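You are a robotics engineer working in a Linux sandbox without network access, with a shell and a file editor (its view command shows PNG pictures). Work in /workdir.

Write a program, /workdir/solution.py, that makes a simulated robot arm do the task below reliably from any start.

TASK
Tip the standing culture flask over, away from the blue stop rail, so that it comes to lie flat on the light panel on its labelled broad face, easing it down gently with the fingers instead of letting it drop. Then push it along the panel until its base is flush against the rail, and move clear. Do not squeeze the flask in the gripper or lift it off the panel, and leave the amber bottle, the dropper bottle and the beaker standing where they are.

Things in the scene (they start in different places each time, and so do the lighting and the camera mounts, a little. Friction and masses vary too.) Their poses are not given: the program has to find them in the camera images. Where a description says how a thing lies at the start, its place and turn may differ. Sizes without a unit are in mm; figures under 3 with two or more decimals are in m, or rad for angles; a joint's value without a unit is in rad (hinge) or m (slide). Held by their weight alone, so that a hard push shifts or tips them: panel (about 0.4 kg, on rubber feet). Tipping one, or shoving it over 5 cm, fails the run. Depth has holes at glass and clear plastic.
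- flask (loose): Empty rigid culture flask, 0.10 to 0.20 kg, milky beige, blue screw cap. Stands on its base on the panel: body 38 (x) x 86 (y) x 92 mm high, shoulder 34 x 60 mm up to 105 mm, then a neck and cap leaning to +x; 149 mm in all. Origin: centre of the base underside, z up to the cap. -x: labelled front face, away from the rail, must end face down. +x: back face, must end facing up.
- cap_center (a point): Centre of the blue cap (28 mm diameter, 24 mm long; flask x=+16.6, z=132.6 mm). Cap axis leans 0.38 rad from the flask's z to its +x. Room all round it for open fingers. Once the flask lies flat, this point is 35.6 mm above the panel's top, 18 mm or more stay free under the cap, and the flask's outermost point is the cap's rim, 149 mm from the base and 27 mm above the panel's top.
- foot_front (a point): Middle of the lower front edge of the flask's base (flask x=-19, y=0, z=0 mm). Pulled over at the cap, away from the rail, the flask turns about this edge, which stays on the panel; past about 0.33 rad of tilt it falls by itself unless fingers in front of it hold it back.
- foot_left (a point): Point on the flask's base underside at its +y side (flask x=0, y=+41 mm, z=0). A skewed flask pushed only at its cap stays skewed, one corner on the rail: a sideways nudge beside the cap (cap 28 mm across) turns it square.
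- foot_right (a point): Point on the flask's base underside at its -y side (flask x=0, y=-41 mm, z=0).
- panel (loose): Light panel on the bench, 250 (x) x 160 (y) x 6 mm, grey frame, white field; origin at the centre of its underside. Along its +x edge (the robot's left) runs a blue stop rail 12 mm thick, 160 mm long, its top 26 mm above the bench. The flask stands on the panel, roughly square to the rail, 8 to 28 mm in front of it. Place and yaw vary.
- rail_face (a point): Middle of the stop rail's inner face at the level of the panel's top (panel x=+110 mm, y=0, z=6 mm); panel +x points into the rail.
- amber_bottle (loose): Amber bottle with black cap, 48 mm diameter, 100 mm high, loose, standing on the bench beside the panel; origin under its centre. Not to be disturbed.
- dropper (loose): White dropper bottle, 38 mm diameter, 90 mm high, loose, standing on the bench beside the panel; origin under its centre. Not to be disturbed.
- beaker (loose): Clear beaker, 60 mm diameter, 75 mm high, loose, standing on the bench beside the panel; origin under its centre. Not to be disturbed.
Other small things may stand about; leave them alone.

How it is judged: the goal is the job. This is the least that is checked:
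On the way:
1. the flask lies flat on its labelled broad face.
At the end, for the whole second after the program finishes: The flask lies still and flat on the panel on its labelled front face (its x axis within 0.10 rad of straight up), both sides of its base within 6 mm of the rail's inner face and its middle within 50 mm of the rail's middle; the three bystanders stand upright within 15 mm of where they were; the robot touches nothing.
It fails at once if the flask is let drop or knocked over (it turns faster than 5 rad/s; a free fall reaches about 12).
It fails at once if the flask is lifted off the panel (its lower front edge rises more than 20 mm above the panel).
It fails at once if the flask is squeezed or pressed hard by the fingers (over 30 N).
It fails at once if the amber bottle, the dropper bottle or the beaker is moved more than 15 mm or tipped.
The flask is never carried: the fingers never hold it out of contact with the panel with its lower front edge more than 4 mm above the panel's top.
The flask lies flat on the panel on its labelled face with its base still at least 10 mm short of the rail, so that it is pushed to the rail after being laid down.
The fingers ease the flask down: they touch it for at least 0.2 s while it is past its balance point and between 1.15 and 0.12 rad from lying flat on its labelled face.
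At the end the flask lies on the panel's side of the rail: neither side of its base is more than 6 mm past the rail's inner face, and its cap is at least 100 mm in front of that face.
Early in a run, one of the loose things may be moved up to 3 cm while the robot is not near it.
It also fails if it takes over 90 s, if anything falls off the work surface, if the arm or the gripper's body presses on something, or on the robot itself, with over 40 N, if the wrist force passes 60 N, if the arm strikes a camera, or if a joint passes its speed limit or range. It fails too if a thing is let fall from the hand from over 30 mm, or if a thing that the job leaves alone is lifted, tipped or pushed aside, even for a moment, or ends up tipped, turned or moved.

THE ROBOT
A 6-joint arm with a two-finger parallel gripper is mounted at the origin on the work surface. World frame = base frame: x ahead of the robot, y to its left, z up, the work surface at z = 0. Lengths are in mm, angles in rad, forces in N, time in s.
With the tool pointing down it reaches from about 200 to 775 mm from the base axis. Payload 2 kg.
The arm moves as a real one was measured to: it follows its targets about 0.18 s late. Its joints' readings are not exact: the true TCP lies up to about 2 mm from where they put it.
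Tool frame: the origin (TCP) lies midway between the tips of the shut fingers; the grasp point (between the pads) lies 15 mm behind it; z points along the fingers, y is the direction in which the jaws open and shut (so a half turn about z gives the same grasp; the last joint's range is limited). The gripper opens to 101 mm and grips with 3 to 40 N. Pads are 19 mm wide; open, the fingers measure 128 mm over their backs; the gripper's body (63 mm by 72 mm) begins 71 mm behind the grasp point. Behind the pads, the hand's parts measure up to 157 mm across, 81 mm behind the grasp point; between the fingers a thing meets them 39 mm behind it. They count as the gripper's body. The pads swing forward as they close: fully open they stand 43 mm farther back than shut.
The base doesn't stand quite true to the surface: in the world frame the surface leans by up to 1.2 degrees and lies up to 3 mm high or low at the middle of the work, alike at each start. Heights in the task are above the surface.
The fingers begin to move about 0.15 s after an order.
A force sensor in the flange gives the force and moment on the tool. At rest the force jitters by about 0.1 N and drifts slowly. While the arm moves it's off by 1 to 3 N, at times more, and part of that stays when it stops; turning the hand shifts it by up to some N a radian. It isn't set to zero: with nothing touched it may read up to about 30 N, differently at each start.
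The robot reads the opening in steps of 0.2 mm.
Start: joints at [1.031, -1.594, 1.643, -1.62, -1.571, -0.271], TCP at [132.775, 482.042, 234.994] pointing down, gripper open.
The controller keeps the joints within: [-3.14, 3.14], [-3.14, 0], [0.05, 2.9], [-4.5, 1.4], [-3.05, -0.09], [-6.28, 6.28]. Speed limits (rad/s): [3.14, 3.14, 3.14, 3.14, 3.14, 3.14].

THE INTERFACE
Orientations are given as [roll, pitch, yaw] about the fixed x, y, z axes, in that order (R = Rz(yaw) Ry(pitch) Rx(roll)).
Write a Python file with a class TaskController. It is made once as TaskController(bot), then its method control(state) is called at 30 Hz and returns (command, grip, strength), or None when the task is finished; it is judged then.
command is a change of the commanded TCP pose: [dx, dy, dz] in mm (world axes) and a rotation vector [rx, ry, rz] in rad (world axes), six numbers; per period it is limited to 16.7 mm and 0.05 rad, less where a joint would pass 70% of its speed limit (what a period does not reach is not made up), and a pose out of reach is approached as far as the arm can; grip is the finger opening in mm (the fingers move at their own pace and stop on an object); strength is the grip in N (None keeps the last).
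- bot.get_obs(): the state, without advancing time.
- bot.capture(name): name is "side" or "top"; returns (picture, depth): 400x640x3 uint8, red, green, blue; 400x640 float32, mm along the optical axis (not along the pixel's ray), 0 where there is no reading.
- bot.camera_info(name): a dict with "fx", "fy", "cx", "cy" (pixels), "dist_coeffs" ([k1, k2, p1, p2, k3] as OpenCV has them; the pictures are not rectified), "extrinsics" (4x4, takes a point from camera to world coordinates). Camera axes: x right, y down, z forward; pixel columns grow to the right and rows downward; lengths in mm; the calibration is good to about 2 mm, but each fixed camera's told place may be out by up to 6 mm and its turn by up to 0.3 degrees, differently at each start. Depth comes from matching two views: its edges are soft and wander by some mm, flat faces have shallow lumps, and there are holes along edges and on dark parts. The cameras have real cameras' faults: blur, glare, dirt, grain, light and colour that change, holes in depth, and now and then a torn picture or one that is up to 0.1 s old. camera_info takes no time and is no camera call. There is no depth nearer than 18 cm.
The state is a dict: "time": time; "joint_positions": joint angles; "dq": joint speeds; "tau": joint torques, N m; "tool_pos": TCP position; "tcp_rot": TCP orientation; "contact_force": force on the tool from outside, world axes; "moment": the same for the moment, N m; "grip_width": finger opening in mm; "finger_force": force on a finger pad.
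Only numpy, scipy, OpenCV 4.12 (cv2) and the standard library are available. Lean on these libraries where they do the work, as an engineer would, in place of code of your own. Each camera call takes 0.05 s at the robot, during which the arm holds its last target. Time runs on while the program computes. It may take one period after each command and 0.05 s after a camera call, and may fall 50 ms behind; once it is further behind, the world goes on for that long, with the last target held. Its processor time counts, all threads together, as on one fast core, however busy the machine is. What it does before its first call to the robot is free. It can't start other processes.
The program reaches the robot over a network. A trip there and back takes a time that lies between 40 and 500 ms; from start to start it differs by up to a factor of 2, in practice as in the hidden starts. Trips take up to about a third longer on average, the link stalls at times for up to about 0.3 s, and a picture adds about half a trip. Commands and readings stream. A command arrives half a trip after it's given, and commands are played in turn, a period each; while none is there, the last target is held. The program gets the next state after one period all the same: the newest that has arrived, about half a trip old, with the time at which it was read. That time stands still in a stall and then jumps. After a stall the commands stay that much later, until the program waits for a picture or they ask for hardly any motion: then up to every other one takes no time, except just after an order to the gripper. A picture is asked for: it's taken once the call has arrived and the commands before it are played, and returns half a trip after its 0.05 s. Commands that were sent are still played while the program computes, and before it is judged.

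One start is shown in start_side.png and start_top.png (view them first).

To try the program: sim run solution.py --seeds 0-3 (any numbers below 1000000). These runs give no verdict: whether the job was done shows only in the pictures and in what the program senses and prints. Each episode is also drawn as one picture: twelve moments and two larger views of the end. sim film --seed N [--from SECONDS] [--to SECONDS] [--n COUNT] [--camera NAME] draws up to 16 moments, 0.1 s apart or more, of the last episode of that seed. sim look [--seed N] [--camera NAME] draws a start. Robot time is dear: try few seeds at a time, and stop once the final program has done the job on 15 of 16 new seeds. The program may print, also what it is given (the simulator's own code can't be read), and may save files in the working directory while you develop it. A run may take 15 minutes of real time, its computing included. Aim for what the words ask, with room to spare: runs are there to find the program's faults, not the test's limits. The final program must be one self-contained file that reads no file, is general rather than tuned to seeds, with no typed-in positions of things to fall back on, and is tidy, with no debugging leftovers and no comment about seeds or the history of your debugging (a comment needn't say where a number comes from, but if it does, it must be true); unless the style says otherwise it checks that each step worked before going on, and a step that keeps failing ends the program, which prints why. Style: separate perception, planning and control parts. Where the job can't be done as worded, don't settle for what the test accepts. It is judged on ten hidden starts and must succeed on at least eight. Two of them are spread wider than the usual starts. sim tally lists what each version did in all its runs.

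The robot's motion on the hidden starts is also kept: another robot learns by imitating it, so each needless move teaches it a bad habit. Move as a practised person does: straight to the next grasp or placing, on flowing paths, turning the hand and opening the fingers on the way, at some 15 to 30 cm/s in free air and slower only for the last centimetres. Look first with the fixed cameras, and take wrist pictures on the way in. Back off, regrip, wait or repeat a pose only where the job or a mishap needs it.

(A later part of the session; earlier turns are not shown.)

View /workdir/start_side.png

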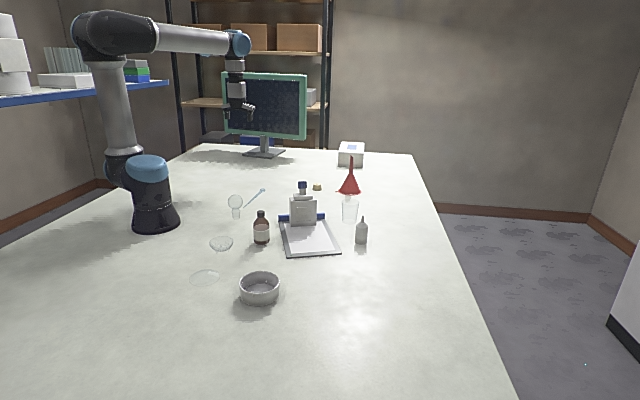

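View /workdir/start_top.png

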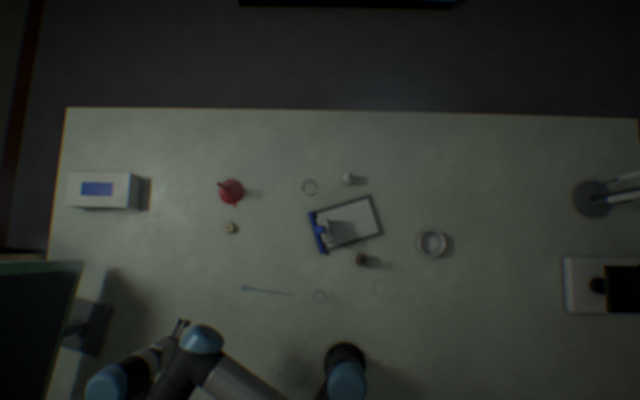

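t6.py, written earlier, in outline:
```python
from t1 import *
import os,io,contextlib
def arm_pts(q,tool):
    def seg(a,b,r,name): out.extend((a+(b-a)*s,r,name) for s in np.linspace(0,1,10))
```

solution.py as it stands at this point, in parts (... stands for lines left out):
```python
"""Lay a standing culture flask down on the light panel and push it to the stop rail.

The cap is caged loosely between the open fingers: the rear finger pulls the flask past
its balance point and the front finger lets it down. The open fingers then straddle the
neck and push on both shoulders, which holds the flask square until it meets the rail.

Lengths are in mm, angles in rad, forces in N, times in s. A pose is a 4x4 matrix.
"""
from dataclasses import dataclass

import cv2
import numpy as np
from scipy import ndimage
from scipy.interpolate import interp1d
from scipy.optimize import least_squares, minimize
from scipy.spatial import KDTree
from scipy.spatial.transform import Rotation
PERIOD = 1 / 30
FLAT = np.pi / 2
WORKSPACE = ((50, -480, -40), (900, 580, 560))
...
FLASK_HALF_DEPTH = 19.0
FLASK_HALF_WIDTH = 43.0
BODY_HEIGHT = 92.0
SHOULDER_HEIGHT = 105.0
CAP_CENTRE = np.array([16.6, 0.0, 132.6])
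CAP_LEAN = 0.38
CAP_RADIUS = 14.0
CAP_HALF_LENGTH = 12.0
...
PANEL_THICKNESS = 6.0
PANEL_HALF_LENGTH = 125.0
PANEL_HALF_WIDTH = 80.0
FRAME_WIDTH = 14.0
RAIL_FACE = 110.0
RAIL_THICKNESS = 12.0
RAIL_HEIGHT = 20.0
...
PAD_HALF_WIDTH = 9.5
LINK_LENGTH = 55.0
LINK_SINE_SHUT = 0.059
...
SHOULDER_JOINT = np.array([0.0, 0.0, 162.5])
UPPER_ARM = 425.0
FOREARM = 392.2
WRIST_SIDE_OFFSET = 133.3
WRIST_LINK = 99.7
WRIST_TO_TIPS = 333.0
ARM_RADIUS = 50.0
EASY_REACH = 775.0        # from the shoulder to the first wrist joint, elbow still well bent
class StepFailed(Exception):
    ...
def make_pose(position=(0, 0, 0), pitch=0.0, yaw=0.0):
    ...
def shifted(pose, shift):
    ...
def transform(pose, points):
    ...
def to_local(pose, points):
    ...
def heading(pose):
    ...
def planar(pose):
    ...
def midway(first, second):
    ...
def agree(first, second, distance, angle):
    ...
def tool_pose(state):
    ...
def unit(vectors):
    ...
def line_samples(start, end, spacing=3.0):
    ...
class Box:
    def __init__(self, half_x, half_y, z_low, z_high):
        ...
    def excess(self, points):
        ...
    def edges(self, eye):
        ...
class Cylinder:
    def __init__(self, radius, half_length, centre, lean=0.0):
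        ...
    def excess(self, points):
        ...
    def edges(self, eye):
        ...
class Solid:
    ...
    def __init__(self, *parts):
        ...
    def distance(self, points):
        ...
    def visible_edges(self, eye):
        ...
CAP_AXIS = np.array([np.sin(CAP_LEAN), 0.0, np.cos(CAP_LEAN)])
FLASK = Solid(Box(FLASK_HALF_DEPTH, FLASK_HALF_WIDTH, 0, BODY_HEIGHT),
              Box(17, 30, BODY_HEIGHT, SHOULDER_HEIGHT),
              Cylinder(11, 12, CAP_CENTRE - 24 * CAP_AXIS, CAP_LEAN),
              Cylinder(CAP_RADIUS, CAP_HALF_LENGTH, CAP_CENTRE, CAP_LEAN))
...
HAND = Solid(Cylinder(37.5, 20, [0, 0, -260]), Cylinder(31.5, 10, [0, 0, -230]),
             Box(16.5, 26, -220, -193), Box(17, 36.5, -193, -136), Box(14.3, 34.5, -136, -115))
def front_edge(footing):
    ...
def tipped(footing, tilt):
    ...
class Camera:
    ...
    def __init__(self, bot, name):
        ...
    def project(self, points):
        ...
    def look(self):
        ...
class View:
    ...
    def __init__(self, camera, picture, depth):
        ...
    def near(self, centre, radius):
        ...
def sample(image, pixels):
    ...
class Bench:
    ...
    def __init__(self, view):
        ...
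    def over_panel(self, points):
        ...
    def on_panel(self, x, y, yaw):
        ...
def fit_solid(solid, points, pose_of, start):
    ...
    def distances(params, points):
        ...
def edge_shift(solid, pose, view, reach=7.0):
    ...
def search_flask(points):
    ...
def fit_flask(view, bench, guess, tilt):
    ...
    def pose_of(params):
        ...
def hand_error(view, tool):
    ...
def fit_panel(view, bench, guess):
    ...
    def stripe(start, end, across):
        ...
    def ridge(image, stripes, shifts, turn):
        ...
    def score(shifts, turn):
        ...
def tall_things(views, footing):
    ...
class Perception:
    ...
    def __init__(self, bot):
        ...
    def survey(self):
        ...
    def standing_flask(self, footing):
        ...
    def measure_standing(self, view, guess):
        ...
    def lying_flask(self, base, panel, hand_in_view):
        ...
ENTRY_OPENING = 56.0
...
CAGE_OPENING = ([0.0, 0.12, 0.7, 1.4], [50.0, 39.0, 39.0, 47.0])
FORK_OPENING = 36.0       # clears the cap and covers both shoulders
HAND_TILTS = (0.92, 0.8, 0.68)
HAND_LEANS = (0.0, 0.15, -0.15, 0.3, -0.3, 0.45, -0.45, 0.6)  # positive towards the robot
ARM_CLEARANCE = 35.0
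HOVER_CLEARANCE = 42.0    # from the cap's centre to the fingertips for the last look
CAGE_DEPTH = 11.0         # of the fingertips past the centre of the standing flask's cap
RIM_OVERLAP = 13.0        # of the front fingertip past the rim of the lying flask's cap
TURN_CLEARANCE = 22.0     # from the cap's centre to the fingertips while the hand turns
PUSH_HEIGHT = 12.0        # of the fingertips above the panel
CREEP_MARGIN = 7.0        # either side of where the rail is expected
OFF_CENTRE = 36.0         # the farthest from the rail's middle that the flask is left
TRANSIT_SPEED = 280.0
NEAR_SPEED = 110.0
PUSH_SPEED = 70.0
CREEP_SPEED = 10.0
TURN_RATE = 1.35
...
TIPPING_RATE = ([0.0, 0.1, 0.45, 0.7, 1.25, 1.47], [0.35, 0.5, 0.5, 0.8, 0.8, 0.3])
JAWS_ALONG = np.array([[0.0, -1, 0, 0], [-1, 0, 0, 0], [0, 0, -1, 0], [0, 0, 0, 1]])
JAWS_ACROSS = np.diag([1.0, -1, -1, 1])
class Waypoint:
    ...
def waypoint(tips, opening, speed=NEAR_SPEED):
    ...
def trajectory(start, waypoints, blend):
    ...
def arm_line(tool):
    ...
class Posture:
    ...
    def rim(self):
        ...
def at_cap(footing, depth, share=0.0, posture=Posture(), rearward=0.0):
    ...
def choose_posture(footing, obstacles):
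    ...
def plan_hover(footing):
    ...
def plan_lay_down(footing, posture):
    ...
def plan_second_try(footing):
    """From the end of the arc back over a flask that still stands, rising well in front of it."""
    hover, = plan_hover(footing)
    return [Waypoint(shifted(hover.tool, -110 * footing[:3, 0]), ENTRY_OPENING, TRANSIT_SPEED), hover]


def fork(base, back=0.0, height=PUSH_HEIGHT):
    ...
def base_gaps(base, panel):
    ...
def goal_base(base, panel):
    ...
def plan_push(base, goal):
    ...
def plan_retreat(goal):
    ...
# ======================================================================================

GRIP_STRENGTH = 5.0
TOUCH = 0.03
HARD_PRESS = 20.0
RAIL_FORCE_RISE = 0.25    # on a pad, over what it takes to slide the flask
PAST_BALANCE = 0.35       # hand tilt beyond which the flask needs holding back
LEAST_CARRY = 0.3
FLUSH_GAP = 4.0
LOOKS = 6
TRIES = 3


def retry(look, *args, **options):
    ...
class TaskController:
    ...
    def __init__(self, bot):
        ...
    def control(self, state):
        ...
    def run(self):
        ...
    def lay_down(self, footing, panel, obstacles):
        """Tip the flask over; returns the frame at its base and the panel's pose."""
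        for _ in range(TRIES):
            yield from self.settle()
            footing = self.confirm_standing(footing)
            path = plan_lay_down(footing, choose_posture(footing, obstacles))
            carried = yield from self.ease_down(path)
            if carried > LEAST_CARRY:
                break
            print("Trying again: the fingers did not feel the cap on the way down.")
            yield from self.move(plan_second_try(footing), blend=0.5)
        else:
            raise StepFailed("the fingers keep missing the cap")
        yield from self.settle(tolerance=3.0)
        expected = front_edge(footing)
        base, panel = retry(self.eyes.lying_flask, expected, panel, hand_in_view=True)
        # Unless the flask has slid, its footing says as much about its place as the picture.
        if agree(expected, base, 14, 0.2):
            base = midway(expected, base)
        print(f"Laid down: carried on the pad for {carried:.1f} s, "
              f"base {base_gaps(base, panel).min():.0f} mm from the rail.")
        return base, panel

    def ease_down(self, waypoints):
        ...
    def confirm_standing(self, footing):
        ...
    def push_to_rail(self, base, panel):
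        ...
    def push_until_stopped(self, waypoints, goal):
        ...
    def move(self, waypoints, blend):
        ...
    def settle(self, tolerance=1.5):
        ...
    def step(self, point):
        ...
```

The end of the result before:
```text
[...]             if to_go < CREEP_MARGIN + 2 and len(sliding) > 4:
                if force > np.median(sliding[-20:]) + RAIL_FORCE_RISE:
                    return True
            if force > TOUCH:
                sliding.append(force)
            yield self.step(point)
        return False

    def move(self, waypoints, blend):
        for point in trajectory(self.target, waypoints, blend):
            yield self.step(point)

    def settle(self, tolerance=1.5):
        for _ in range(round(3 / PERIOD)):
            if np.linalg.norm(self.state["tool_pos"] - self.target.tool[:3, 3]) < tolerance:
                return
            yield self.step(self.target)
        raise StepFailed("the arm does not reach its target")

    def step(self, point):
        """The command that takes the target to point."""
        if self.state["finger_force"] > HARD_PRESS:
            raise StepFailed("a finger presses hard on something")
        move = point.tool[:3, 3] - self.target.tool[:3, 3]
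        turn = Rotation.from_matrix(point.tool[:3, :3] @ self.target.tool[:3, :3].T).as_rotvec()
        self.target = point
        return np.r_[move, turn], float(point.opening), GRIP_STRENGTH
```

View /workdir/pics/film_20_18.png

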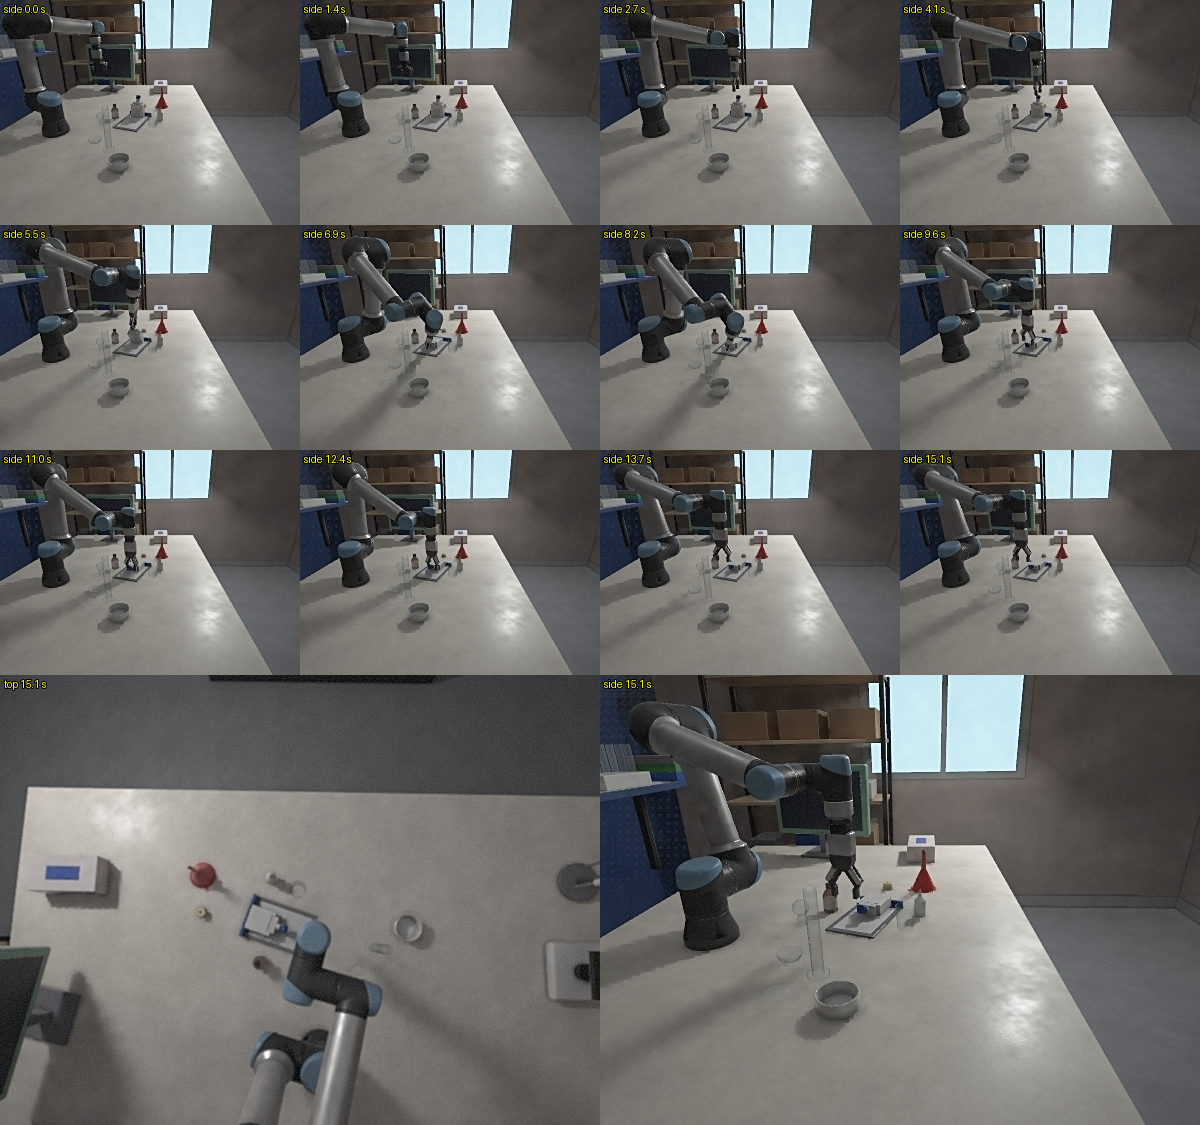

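```bash
cd /workdir; python3 - <<'E'
s=open('solution.py').read()
def rep(a,b):
    global s
    assert s.count(a)==1,a
    s=s.replace(a,b)
rep("    return [Waypoint(shifted(hover.tool, -110 * footing[:3, 0]), ENTRY_OPENING, TRANSIT_SPEED), hover]","    in_front = shifted(hover.tool, -110 * footing[:3, 0])\n    return [Waypoint(in_front, ENTRY_OPENING, TRANSIT_SPEED), hover]")
rep("A pose is a 4x4 matrix.\n","A pose is a 4x4 matrix.\nThe flask's footing is its pose while it stands upright.\n")
s=s.replace("carried on the pad for","rested on the pad for").replace("carried","supported").replace("LEAST_CARRY = 0.3","LEAST_SUPPORT = 0.3       # time on the front pad that shows the flask was eased down").replace("LEAST_CARRY","LEAST_SUPPORT")
open('solution.py','w').write(s)
E
awk 'length>100{print FILENAME": "FNR}' solution.py; sim run solution.py --seeds 500-507
cat > ends.py <<'E'
import cv2,glob,sys,numpy as np,os
T=[]
for s in range(int(sys.argv[1]),int(sys.argv[2])+1):
    im=cv2.imread(max(glob.glob(f'pics/film_*_{s}.png'),key=os.path.getmtime))
    a=cv2.resize(im[820:1000,210:420],(466,400),interpolation=cv2.INTER_CUBIC);b=cv2.resize(im[840:1020,780:990],(466,400),interpolation=cv2.INTER_CUBIC)
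    r=np.hstack([a,b]);cv2.putText(r,str(s),(5,25),0,.8,(0,0,255),2);T.append(r)
cv2.imwrite('v.png',np.vstack([np.hstack(T[i:i+2]) for i in range(0,len(T),2)]))
E
python3 ends.py 500 507
```

View /workdir/v.png

```text
seed 500: ran (14.37 s, 0.35 s of it while the program computed)
  peaks (forces smoothed over 0.04 s; joint_speed as a share of its limit): {'wrist_N': 1.95, 'joint_speed': 0.22}
  printed:
    Laid down: rested on the pad for 1.5 s, base 60 mm from the rail.
    Done: rail felt, widest gap seen 0.7 mm.
seed 501: ran (15.2 s, 0.39 s of it while the program computed)
  peaks (forces smoothed over 0.04 s; joint_speed as a share of its limit): {'wrist_N': 2.1, 'joint_speed': 0.23}
  printed:
    Laid down: rested on the pad for 1.6 s, base 44 mm from the rail.
    Done: rail felt, widest gap seen 0.0 mm.
seed 502: ran (15.71 s, 0.38 s of it while the program computed)
  peaks (forces smoothed over 0.04 s; joint_speed as a share of its limit): {'wrist_N': 2.22, 'joint_speed': 0.25}
  printed:
    Laid down: rested on the pad for 1.5 s, base 51 mm from the rail.
    Done: rail felt, widest gap seen 0.0 mm.
seed 503: ran (14.67 s, 0.28 s of it while the program computed)
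  peaks (forces smoothed over 0.04 s; joint_speed as a share of its limit): {'wrist_N': 2.21, 'joint_speed': 0.22}
  printed:
    Laid down: rested on the pad for 1.5 s, base 45 mm from the rail.
    Done: rail felt, widest gap seen 0.0 mm.
seed 504: ran (14.67 s, 0.34 s of it while the program computed)
  peaks (forces smoothed over 0.04 s; joint_speed as a share of its limit): {'wrist_N': 2.26, 'joint_speed': 0.28}
  printed:
    Laid down: rested on the pad for 1.5 s, base 47 mm from the rail.
    Done: rail felt, widest gap seen 0.4 mm.
seed 505: ran (14.32 s, 0.3 s of it while the program computed)
  peaks (forces smoothed over 0.04 s; joint_speed as a share of its limit): {'wrist_N': 2.12, 'joint_speed': 0.25}
  printed:
    Laid down: rested on the pad for 1.5 s, base 47 mm from the rail.
    Done: rail felt, widest gap seen 1.7 mm.
seed 506: ran (15.36 s, 0.4 s of it while the program computed)
  peaks (forces smoothed over 0.04 s; joint_speed as a share of its limit): {'wrist_N': 1.97, 'joint_speed': 0.25}
  printed:
    Laid down: rested on the pad for 1.5 s, base 52 mm from the rail.
    Done: rail felt, widest gap seen 0.7 mm.
seed 507: ran (15.34 s, 0.29 s of it while the program computed)
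  peaks (forces smoothed over 0.04 s; joint_speed as a share of its limit): {'wrist_N': 2.47, 'joint_speed': 0.25}
  printed:
    Laid down: rested on the pad for 1.5 s, base 62 mm from the rail.
    Done: rail felt, widest gap seen 0.5 mm.
seed 500 drawn, picture: /workdir/pics/film_32_500.png
seed 501 drawn, picture: /workdir/pics/film_32_501.png
seed 502 drawn, picture: /workdir/pics/film_32_502.png
seed 503 drawn, picture: /workdir/pics/film_32_503.png
seed 504 drawn, picture: /workdir/pics/film_32_504.png
seed 505 drawn, picture: /workdir/pics/film_32_505.png
seed 506 drawn, picture: /workdir/pics/film_32_506.png
seed 507 drawn, picture: /workdir/pics/film_32_507.png
8 run
```

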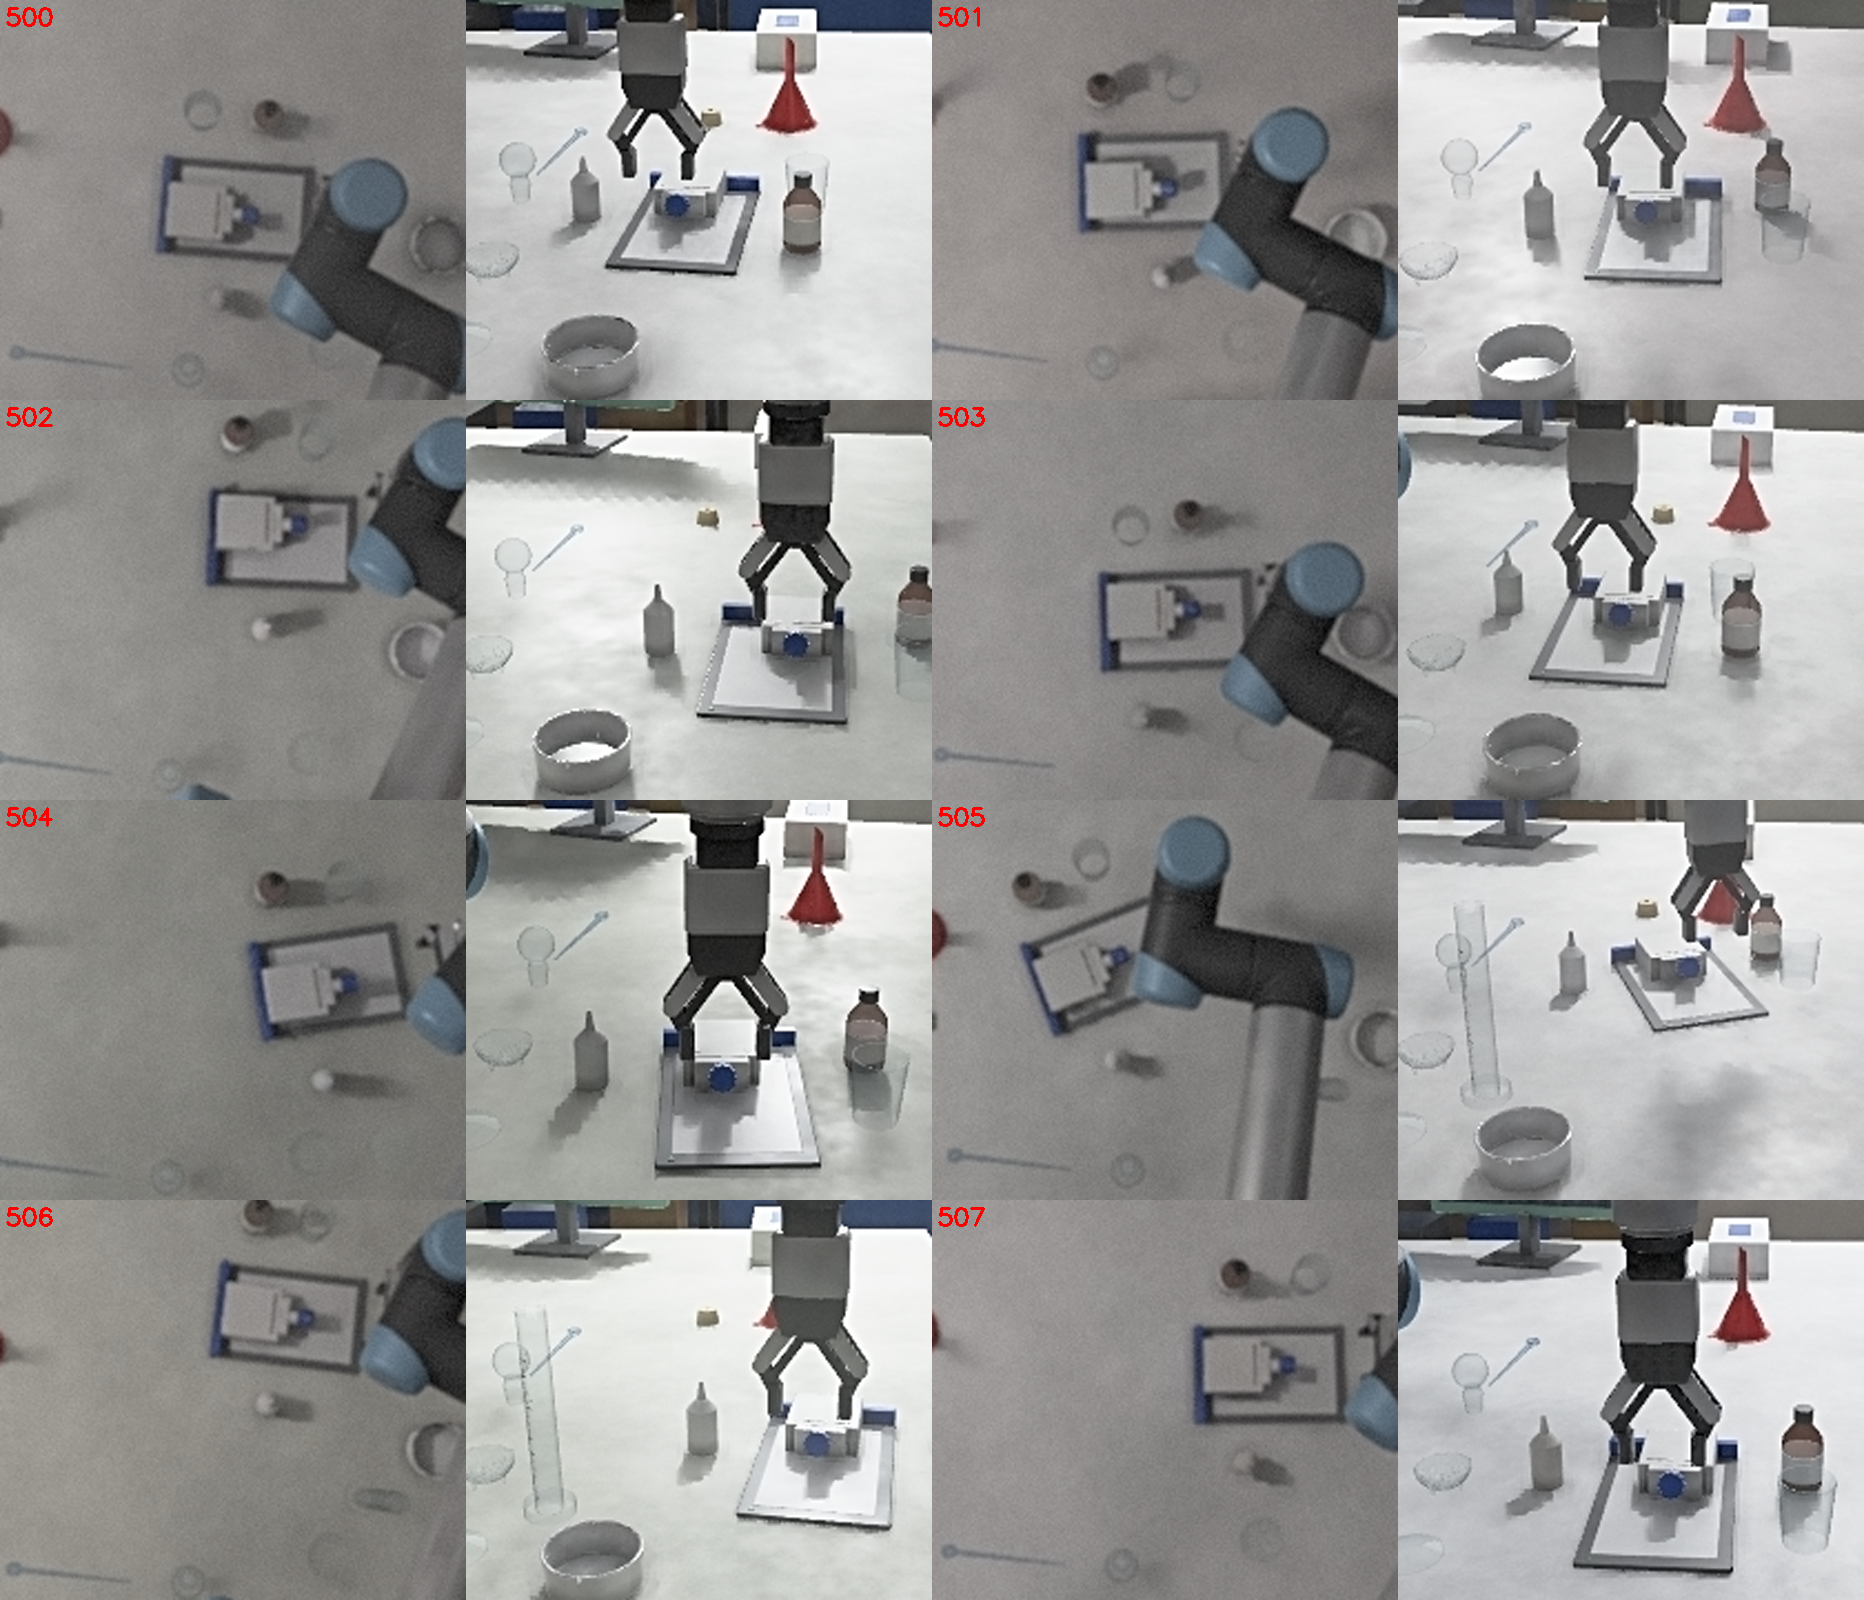

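```bash
cd /workdir; sim run solution.py --seeds 508-515 | grep -v drawn; python3 ends.py 508 515; sim tally | tail -8
```

View /workdir/v.png

```text
seed 508: ran (14.7 s, 0.37 s of it while the program computed)
  peaks (forces smoothed over 0.04 s; joint_speed as a share of its limit): {'wrist_N': 3.9, 'joint_speed': 0.24}
  printed:
    Laid down: rested on the pad for 1.6 s, base 59 mm from the rail.
    Done: rail felt, widest gap seen 2.7 mm.
seed 509: ran (14.07 s, 0.32 s of it while the program computed)
  peaks (forces smoothed over 0.04 s; joint_speed as a share of its limit): {'wrist_N': 1.81, 'joint_speed': 0.2}
  printed:
    Laid down: rested on the pad for 1.5 s, base 49 mm from the rail.
    Done: rail felt, widest gap seen 4.0 mm.
seed 510: ran (14.57 s, 0.3 s of it while the program computed)
  peaks (forces smoothed over 0.04 s; joint_speed as a share of its limit): {'wrist_N': 2.1, 'joint_speed': 0.21}
  printed:
    Laid down: rested on the pad for 1.6 s, base 61 mm from the rail.
    Done: rail felt, widest gap seen 1.8 mm.
seed 511: ran (15.36 s, 0.38 s of it while the program computed)
  peaks (forces smoothed over 0.04 s; joint_speed as a share of its limit): {'wrist_N': 4.02, 'joint_speed': 0.27}
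  printed:
    Laid down: rested on the pad for 1.6 s, base 53 mm from the rail.
    Done: rail felt, widest gap seen 0.9 mm.
seed 512: ran (14.52 s, 0.38 s of it while the program computed)
  peaks (forces smoothed over 0.04 s; joint_speed as a share of its limit): {'wrist_N': 1.87, 'joint_speed': 0.22}
  printed:
    Laid down: rested on the pad for 1.6 s, base 57 mm from the rail.
    Done: rail felt, widest gap seen 2.1 mm.
seed 513: ran (14.72 s, 0.36 s of it while the program computed)
  peaks (forces smoothed over 0.04 s; joint_speed as a share of its limit): {'wrist_N': 2.27, 'joint_speed': 0.23}
  printed:
    Laid down: rested on the pad for 1.6 s, base 65 mm from the rail.
    Done: rail felt, widest gap seen 0.0 mm.
seed 514: ran (15.02 s, 0.33 s of it while the program computed)
  peaks (forces smoothed over 0.04 s; joint_speed as a share of its limit): {'wrist_N': 1.87, 'joint_speed': 0.21}
  printed:
    Laid down: rested on the pad for 1.5 s, base 44 mm from the rail.
    Done: rail felt, widest gap seen 0.9 mm.
seed 515: ran (14.8 s, 0.39 s of it while the program computed)
  peaks (forces smoothed over 0.04 s; joint_speed as a share of its limit): {'wrist_N': 1.83, 'joint_speed': 0.27}
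  printed:
    Laid down: rested on the pad for 1.5 s, base 53 mm from the rail.
    Done: rail felt, widest gap seen 1.1 mm.
8 run
version 3, dev.py: 1 runs, on seeds 1; peak wrist force 2 N, highest fall 0 mm, largest shift of a thing to be left alone 0 mm
version 4, dev.py: 5 runs, on seeds 10-14; peak wrist force 3 N, highest fall 0 mm, largest shift of a thing to be left alone 0 mm
version 5, dev.py: 8 runs, on seeds 16-23; peak wrist force 2 N, highest fall 0 mm, largest shift of a thing to be left alone 1 mm
version 6, dev.py: 2 runs, on seeds 18,30; peak wrist force 2 N, highest fall 0 mm, largest shift of a thing to be left alone 0 mm
version 7, dev2.py: 1 runs, on seeds 25; peak wrist force 2 N, highest fall 0 mm, largest shift of a thing to be left alone 0 mm
version 8, dev3.py: 1 runs, on seeds 26; peak wrist force 2 N, highest fall 0 mm, largest shift of a thing to be left alone 16 mm
version 9, dev2.py: 1 runs, on seeds 27; peak wrist force 2 N, highest fall 0 mm, largest shift of a thing to be left alone 0 mm
version 10, solution.py as it stands: 16 runs, on seeds 500-515; peak wrist force 4 N, highest fall 0 mm, largest shift of a thing to be left alone 0 mm
```

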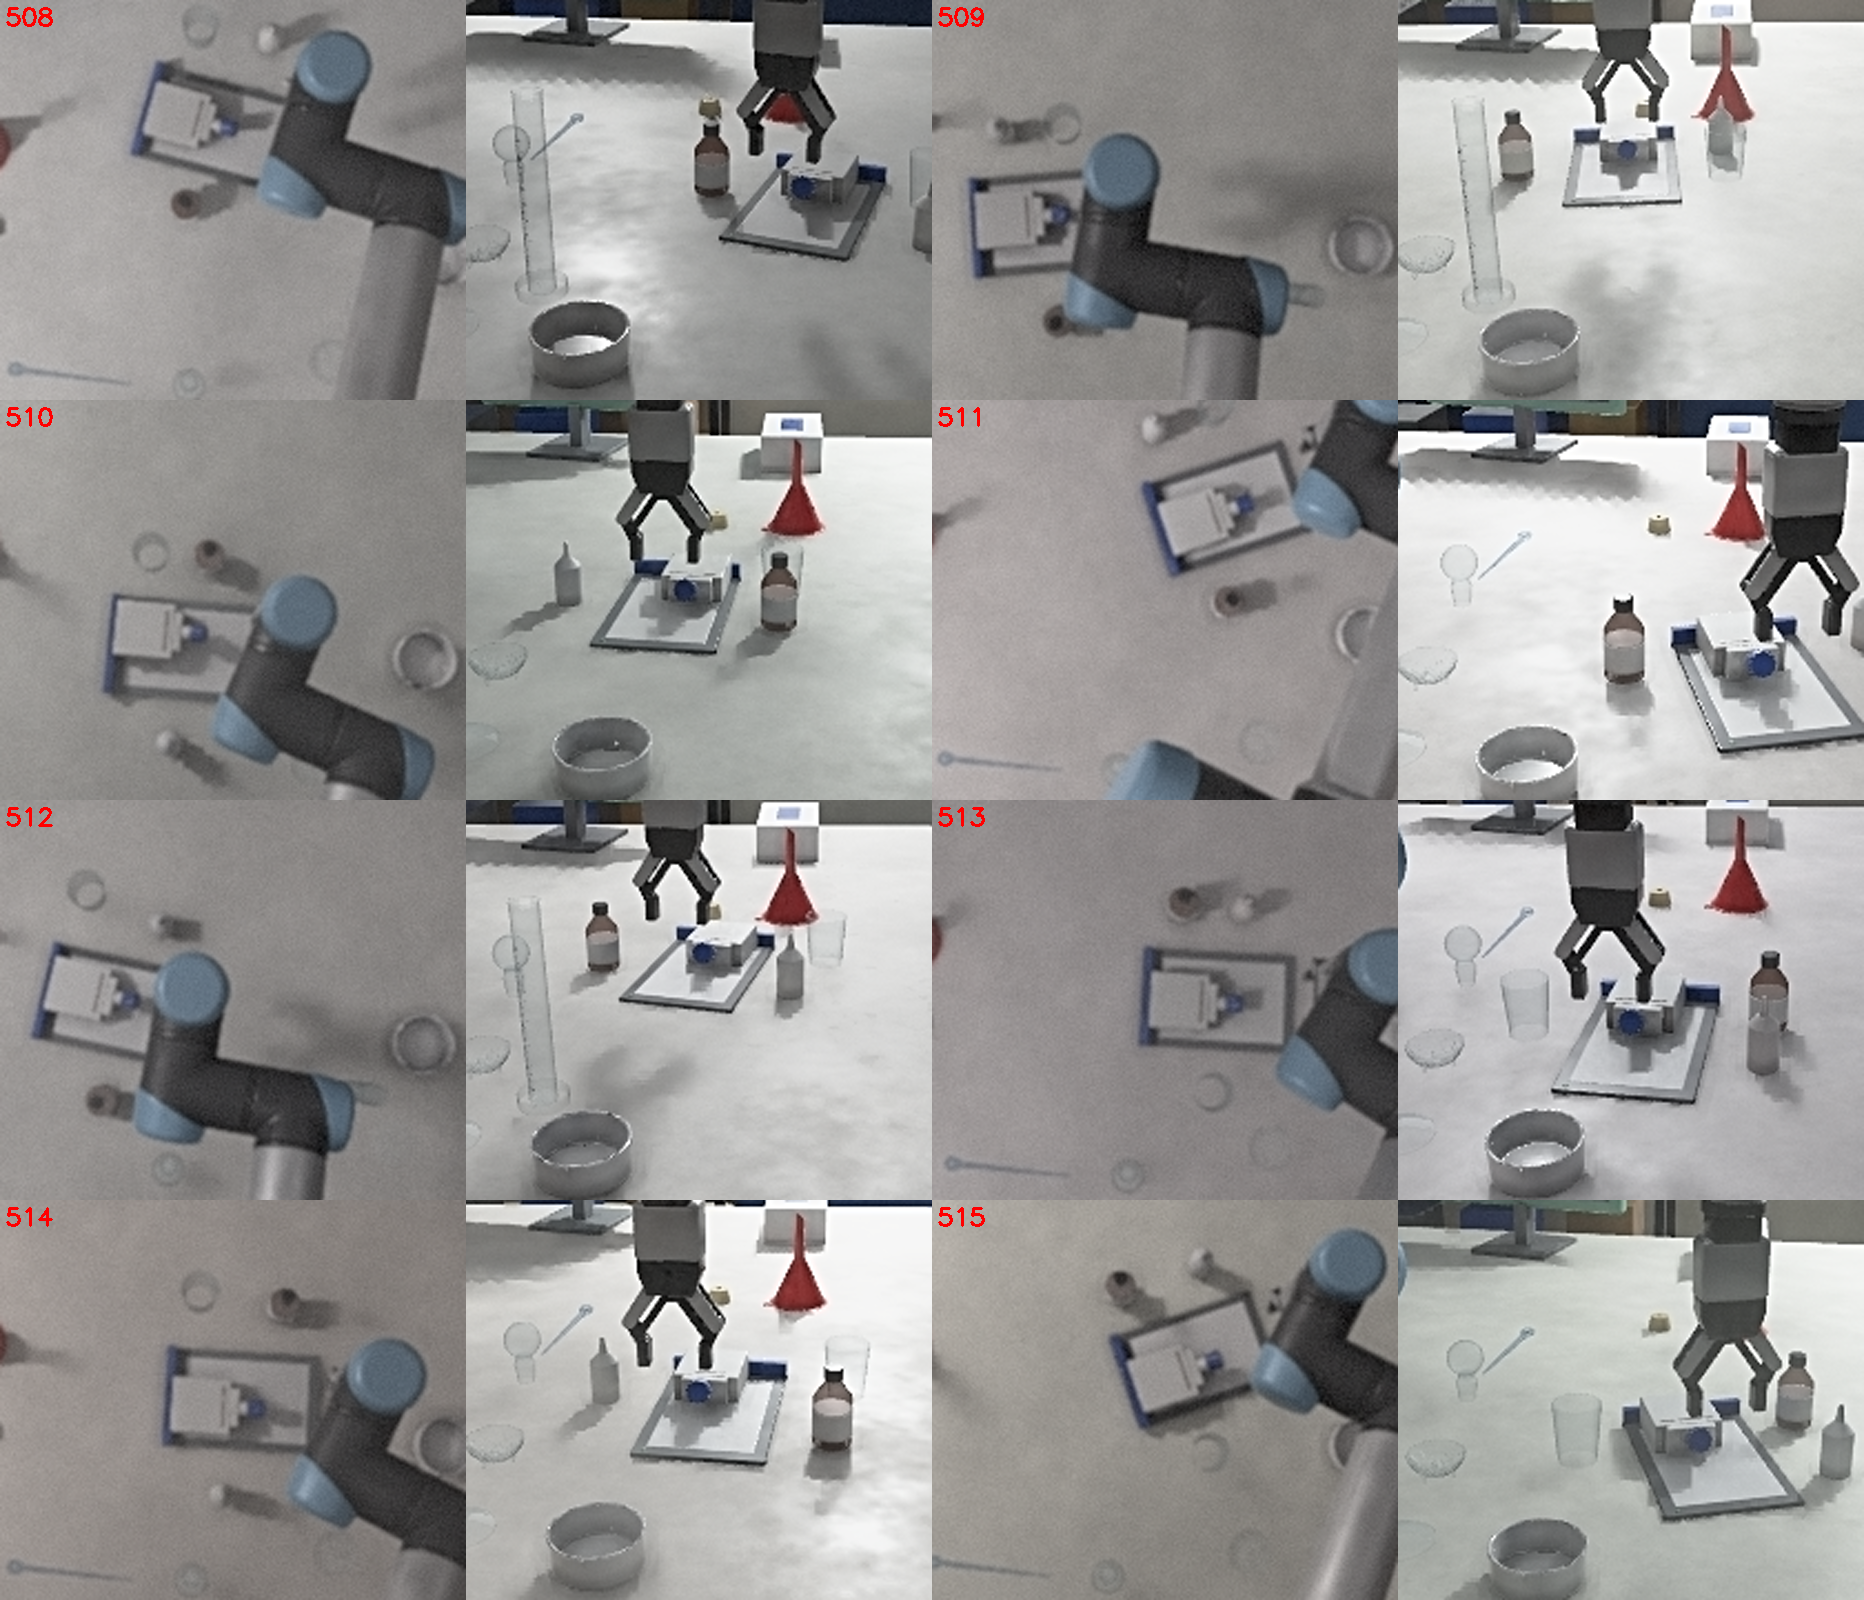

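```bash
cd /workdir; cat > t8.py <<'E'
from t6 import *
D=pickle.load(open('data/r_6213_9988.pkl','rb'));cams={n:Camera(B(D['info']),n) for n in('side','top')};c=np.array([362,-183,0.])
print(min(clear(l[0]['joint_positions'],tool_pose(l[0]),c[:2],218) for l in D['log'][::3]))
T=[];T2=[]
for n,(im,dep),ob in D['caps']:
    v=View(cams[n],im,dep);print(n,ob['time'],[int(v.holes[int(p[1]),int(p[0])]) for p in v.camera.project([c+[0,0,h] for h in range(20,240,20)])])
    p=v.camera.project([430,-60,50])[0].astype(int);h=90 if n=='side' else 75
    a=im[p[1]-h:p[1]+h,p[0]-h:p[0]+h,::-1].astype(float);a=np.clip((a-np.median(a))*1.5+190,0,255).astype(np.uint8)
    T.append(cv2.resize(a,(320,320)));T2.append(cv2.resize(np.dstack([(dep[p[1]-h:p[1]+h,p[0]-h:p[0]+h]>0)*np.uint8(255)]*3),(320,320)))
cv2.imwrite('v.png',np.vstack([np.hstack(T),np.hstack(T2)]))
E
python3 t8.py
```

View /workdir/v.png

View /workdir/pics/film_23_26.png

```text
(np.float64(-14.005102435022312), 'w1')
side 0.1 [1, 1, 1, 1, 1, 1, 1, 1, 1, 1, 0]
top 0.25 [1, 1, 1, 1, 1, 1, 1, 1, 1, 1, 1]
side 3.6833 [1, 1, 1, 1, 1, 1, 1, 1, 1, 1, 0]
side 3.9167 [1, 1, 1, 1, 1, 1, 1, 1, 1, 1, 0]
top 8.35 [0, 0, 0, 0, 0, 0, 0, 0, 0, 0, 0]
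top 14.0333 [0, 0, 0, 0, 0, 0, 0, 0, 0, 0, 0]
```

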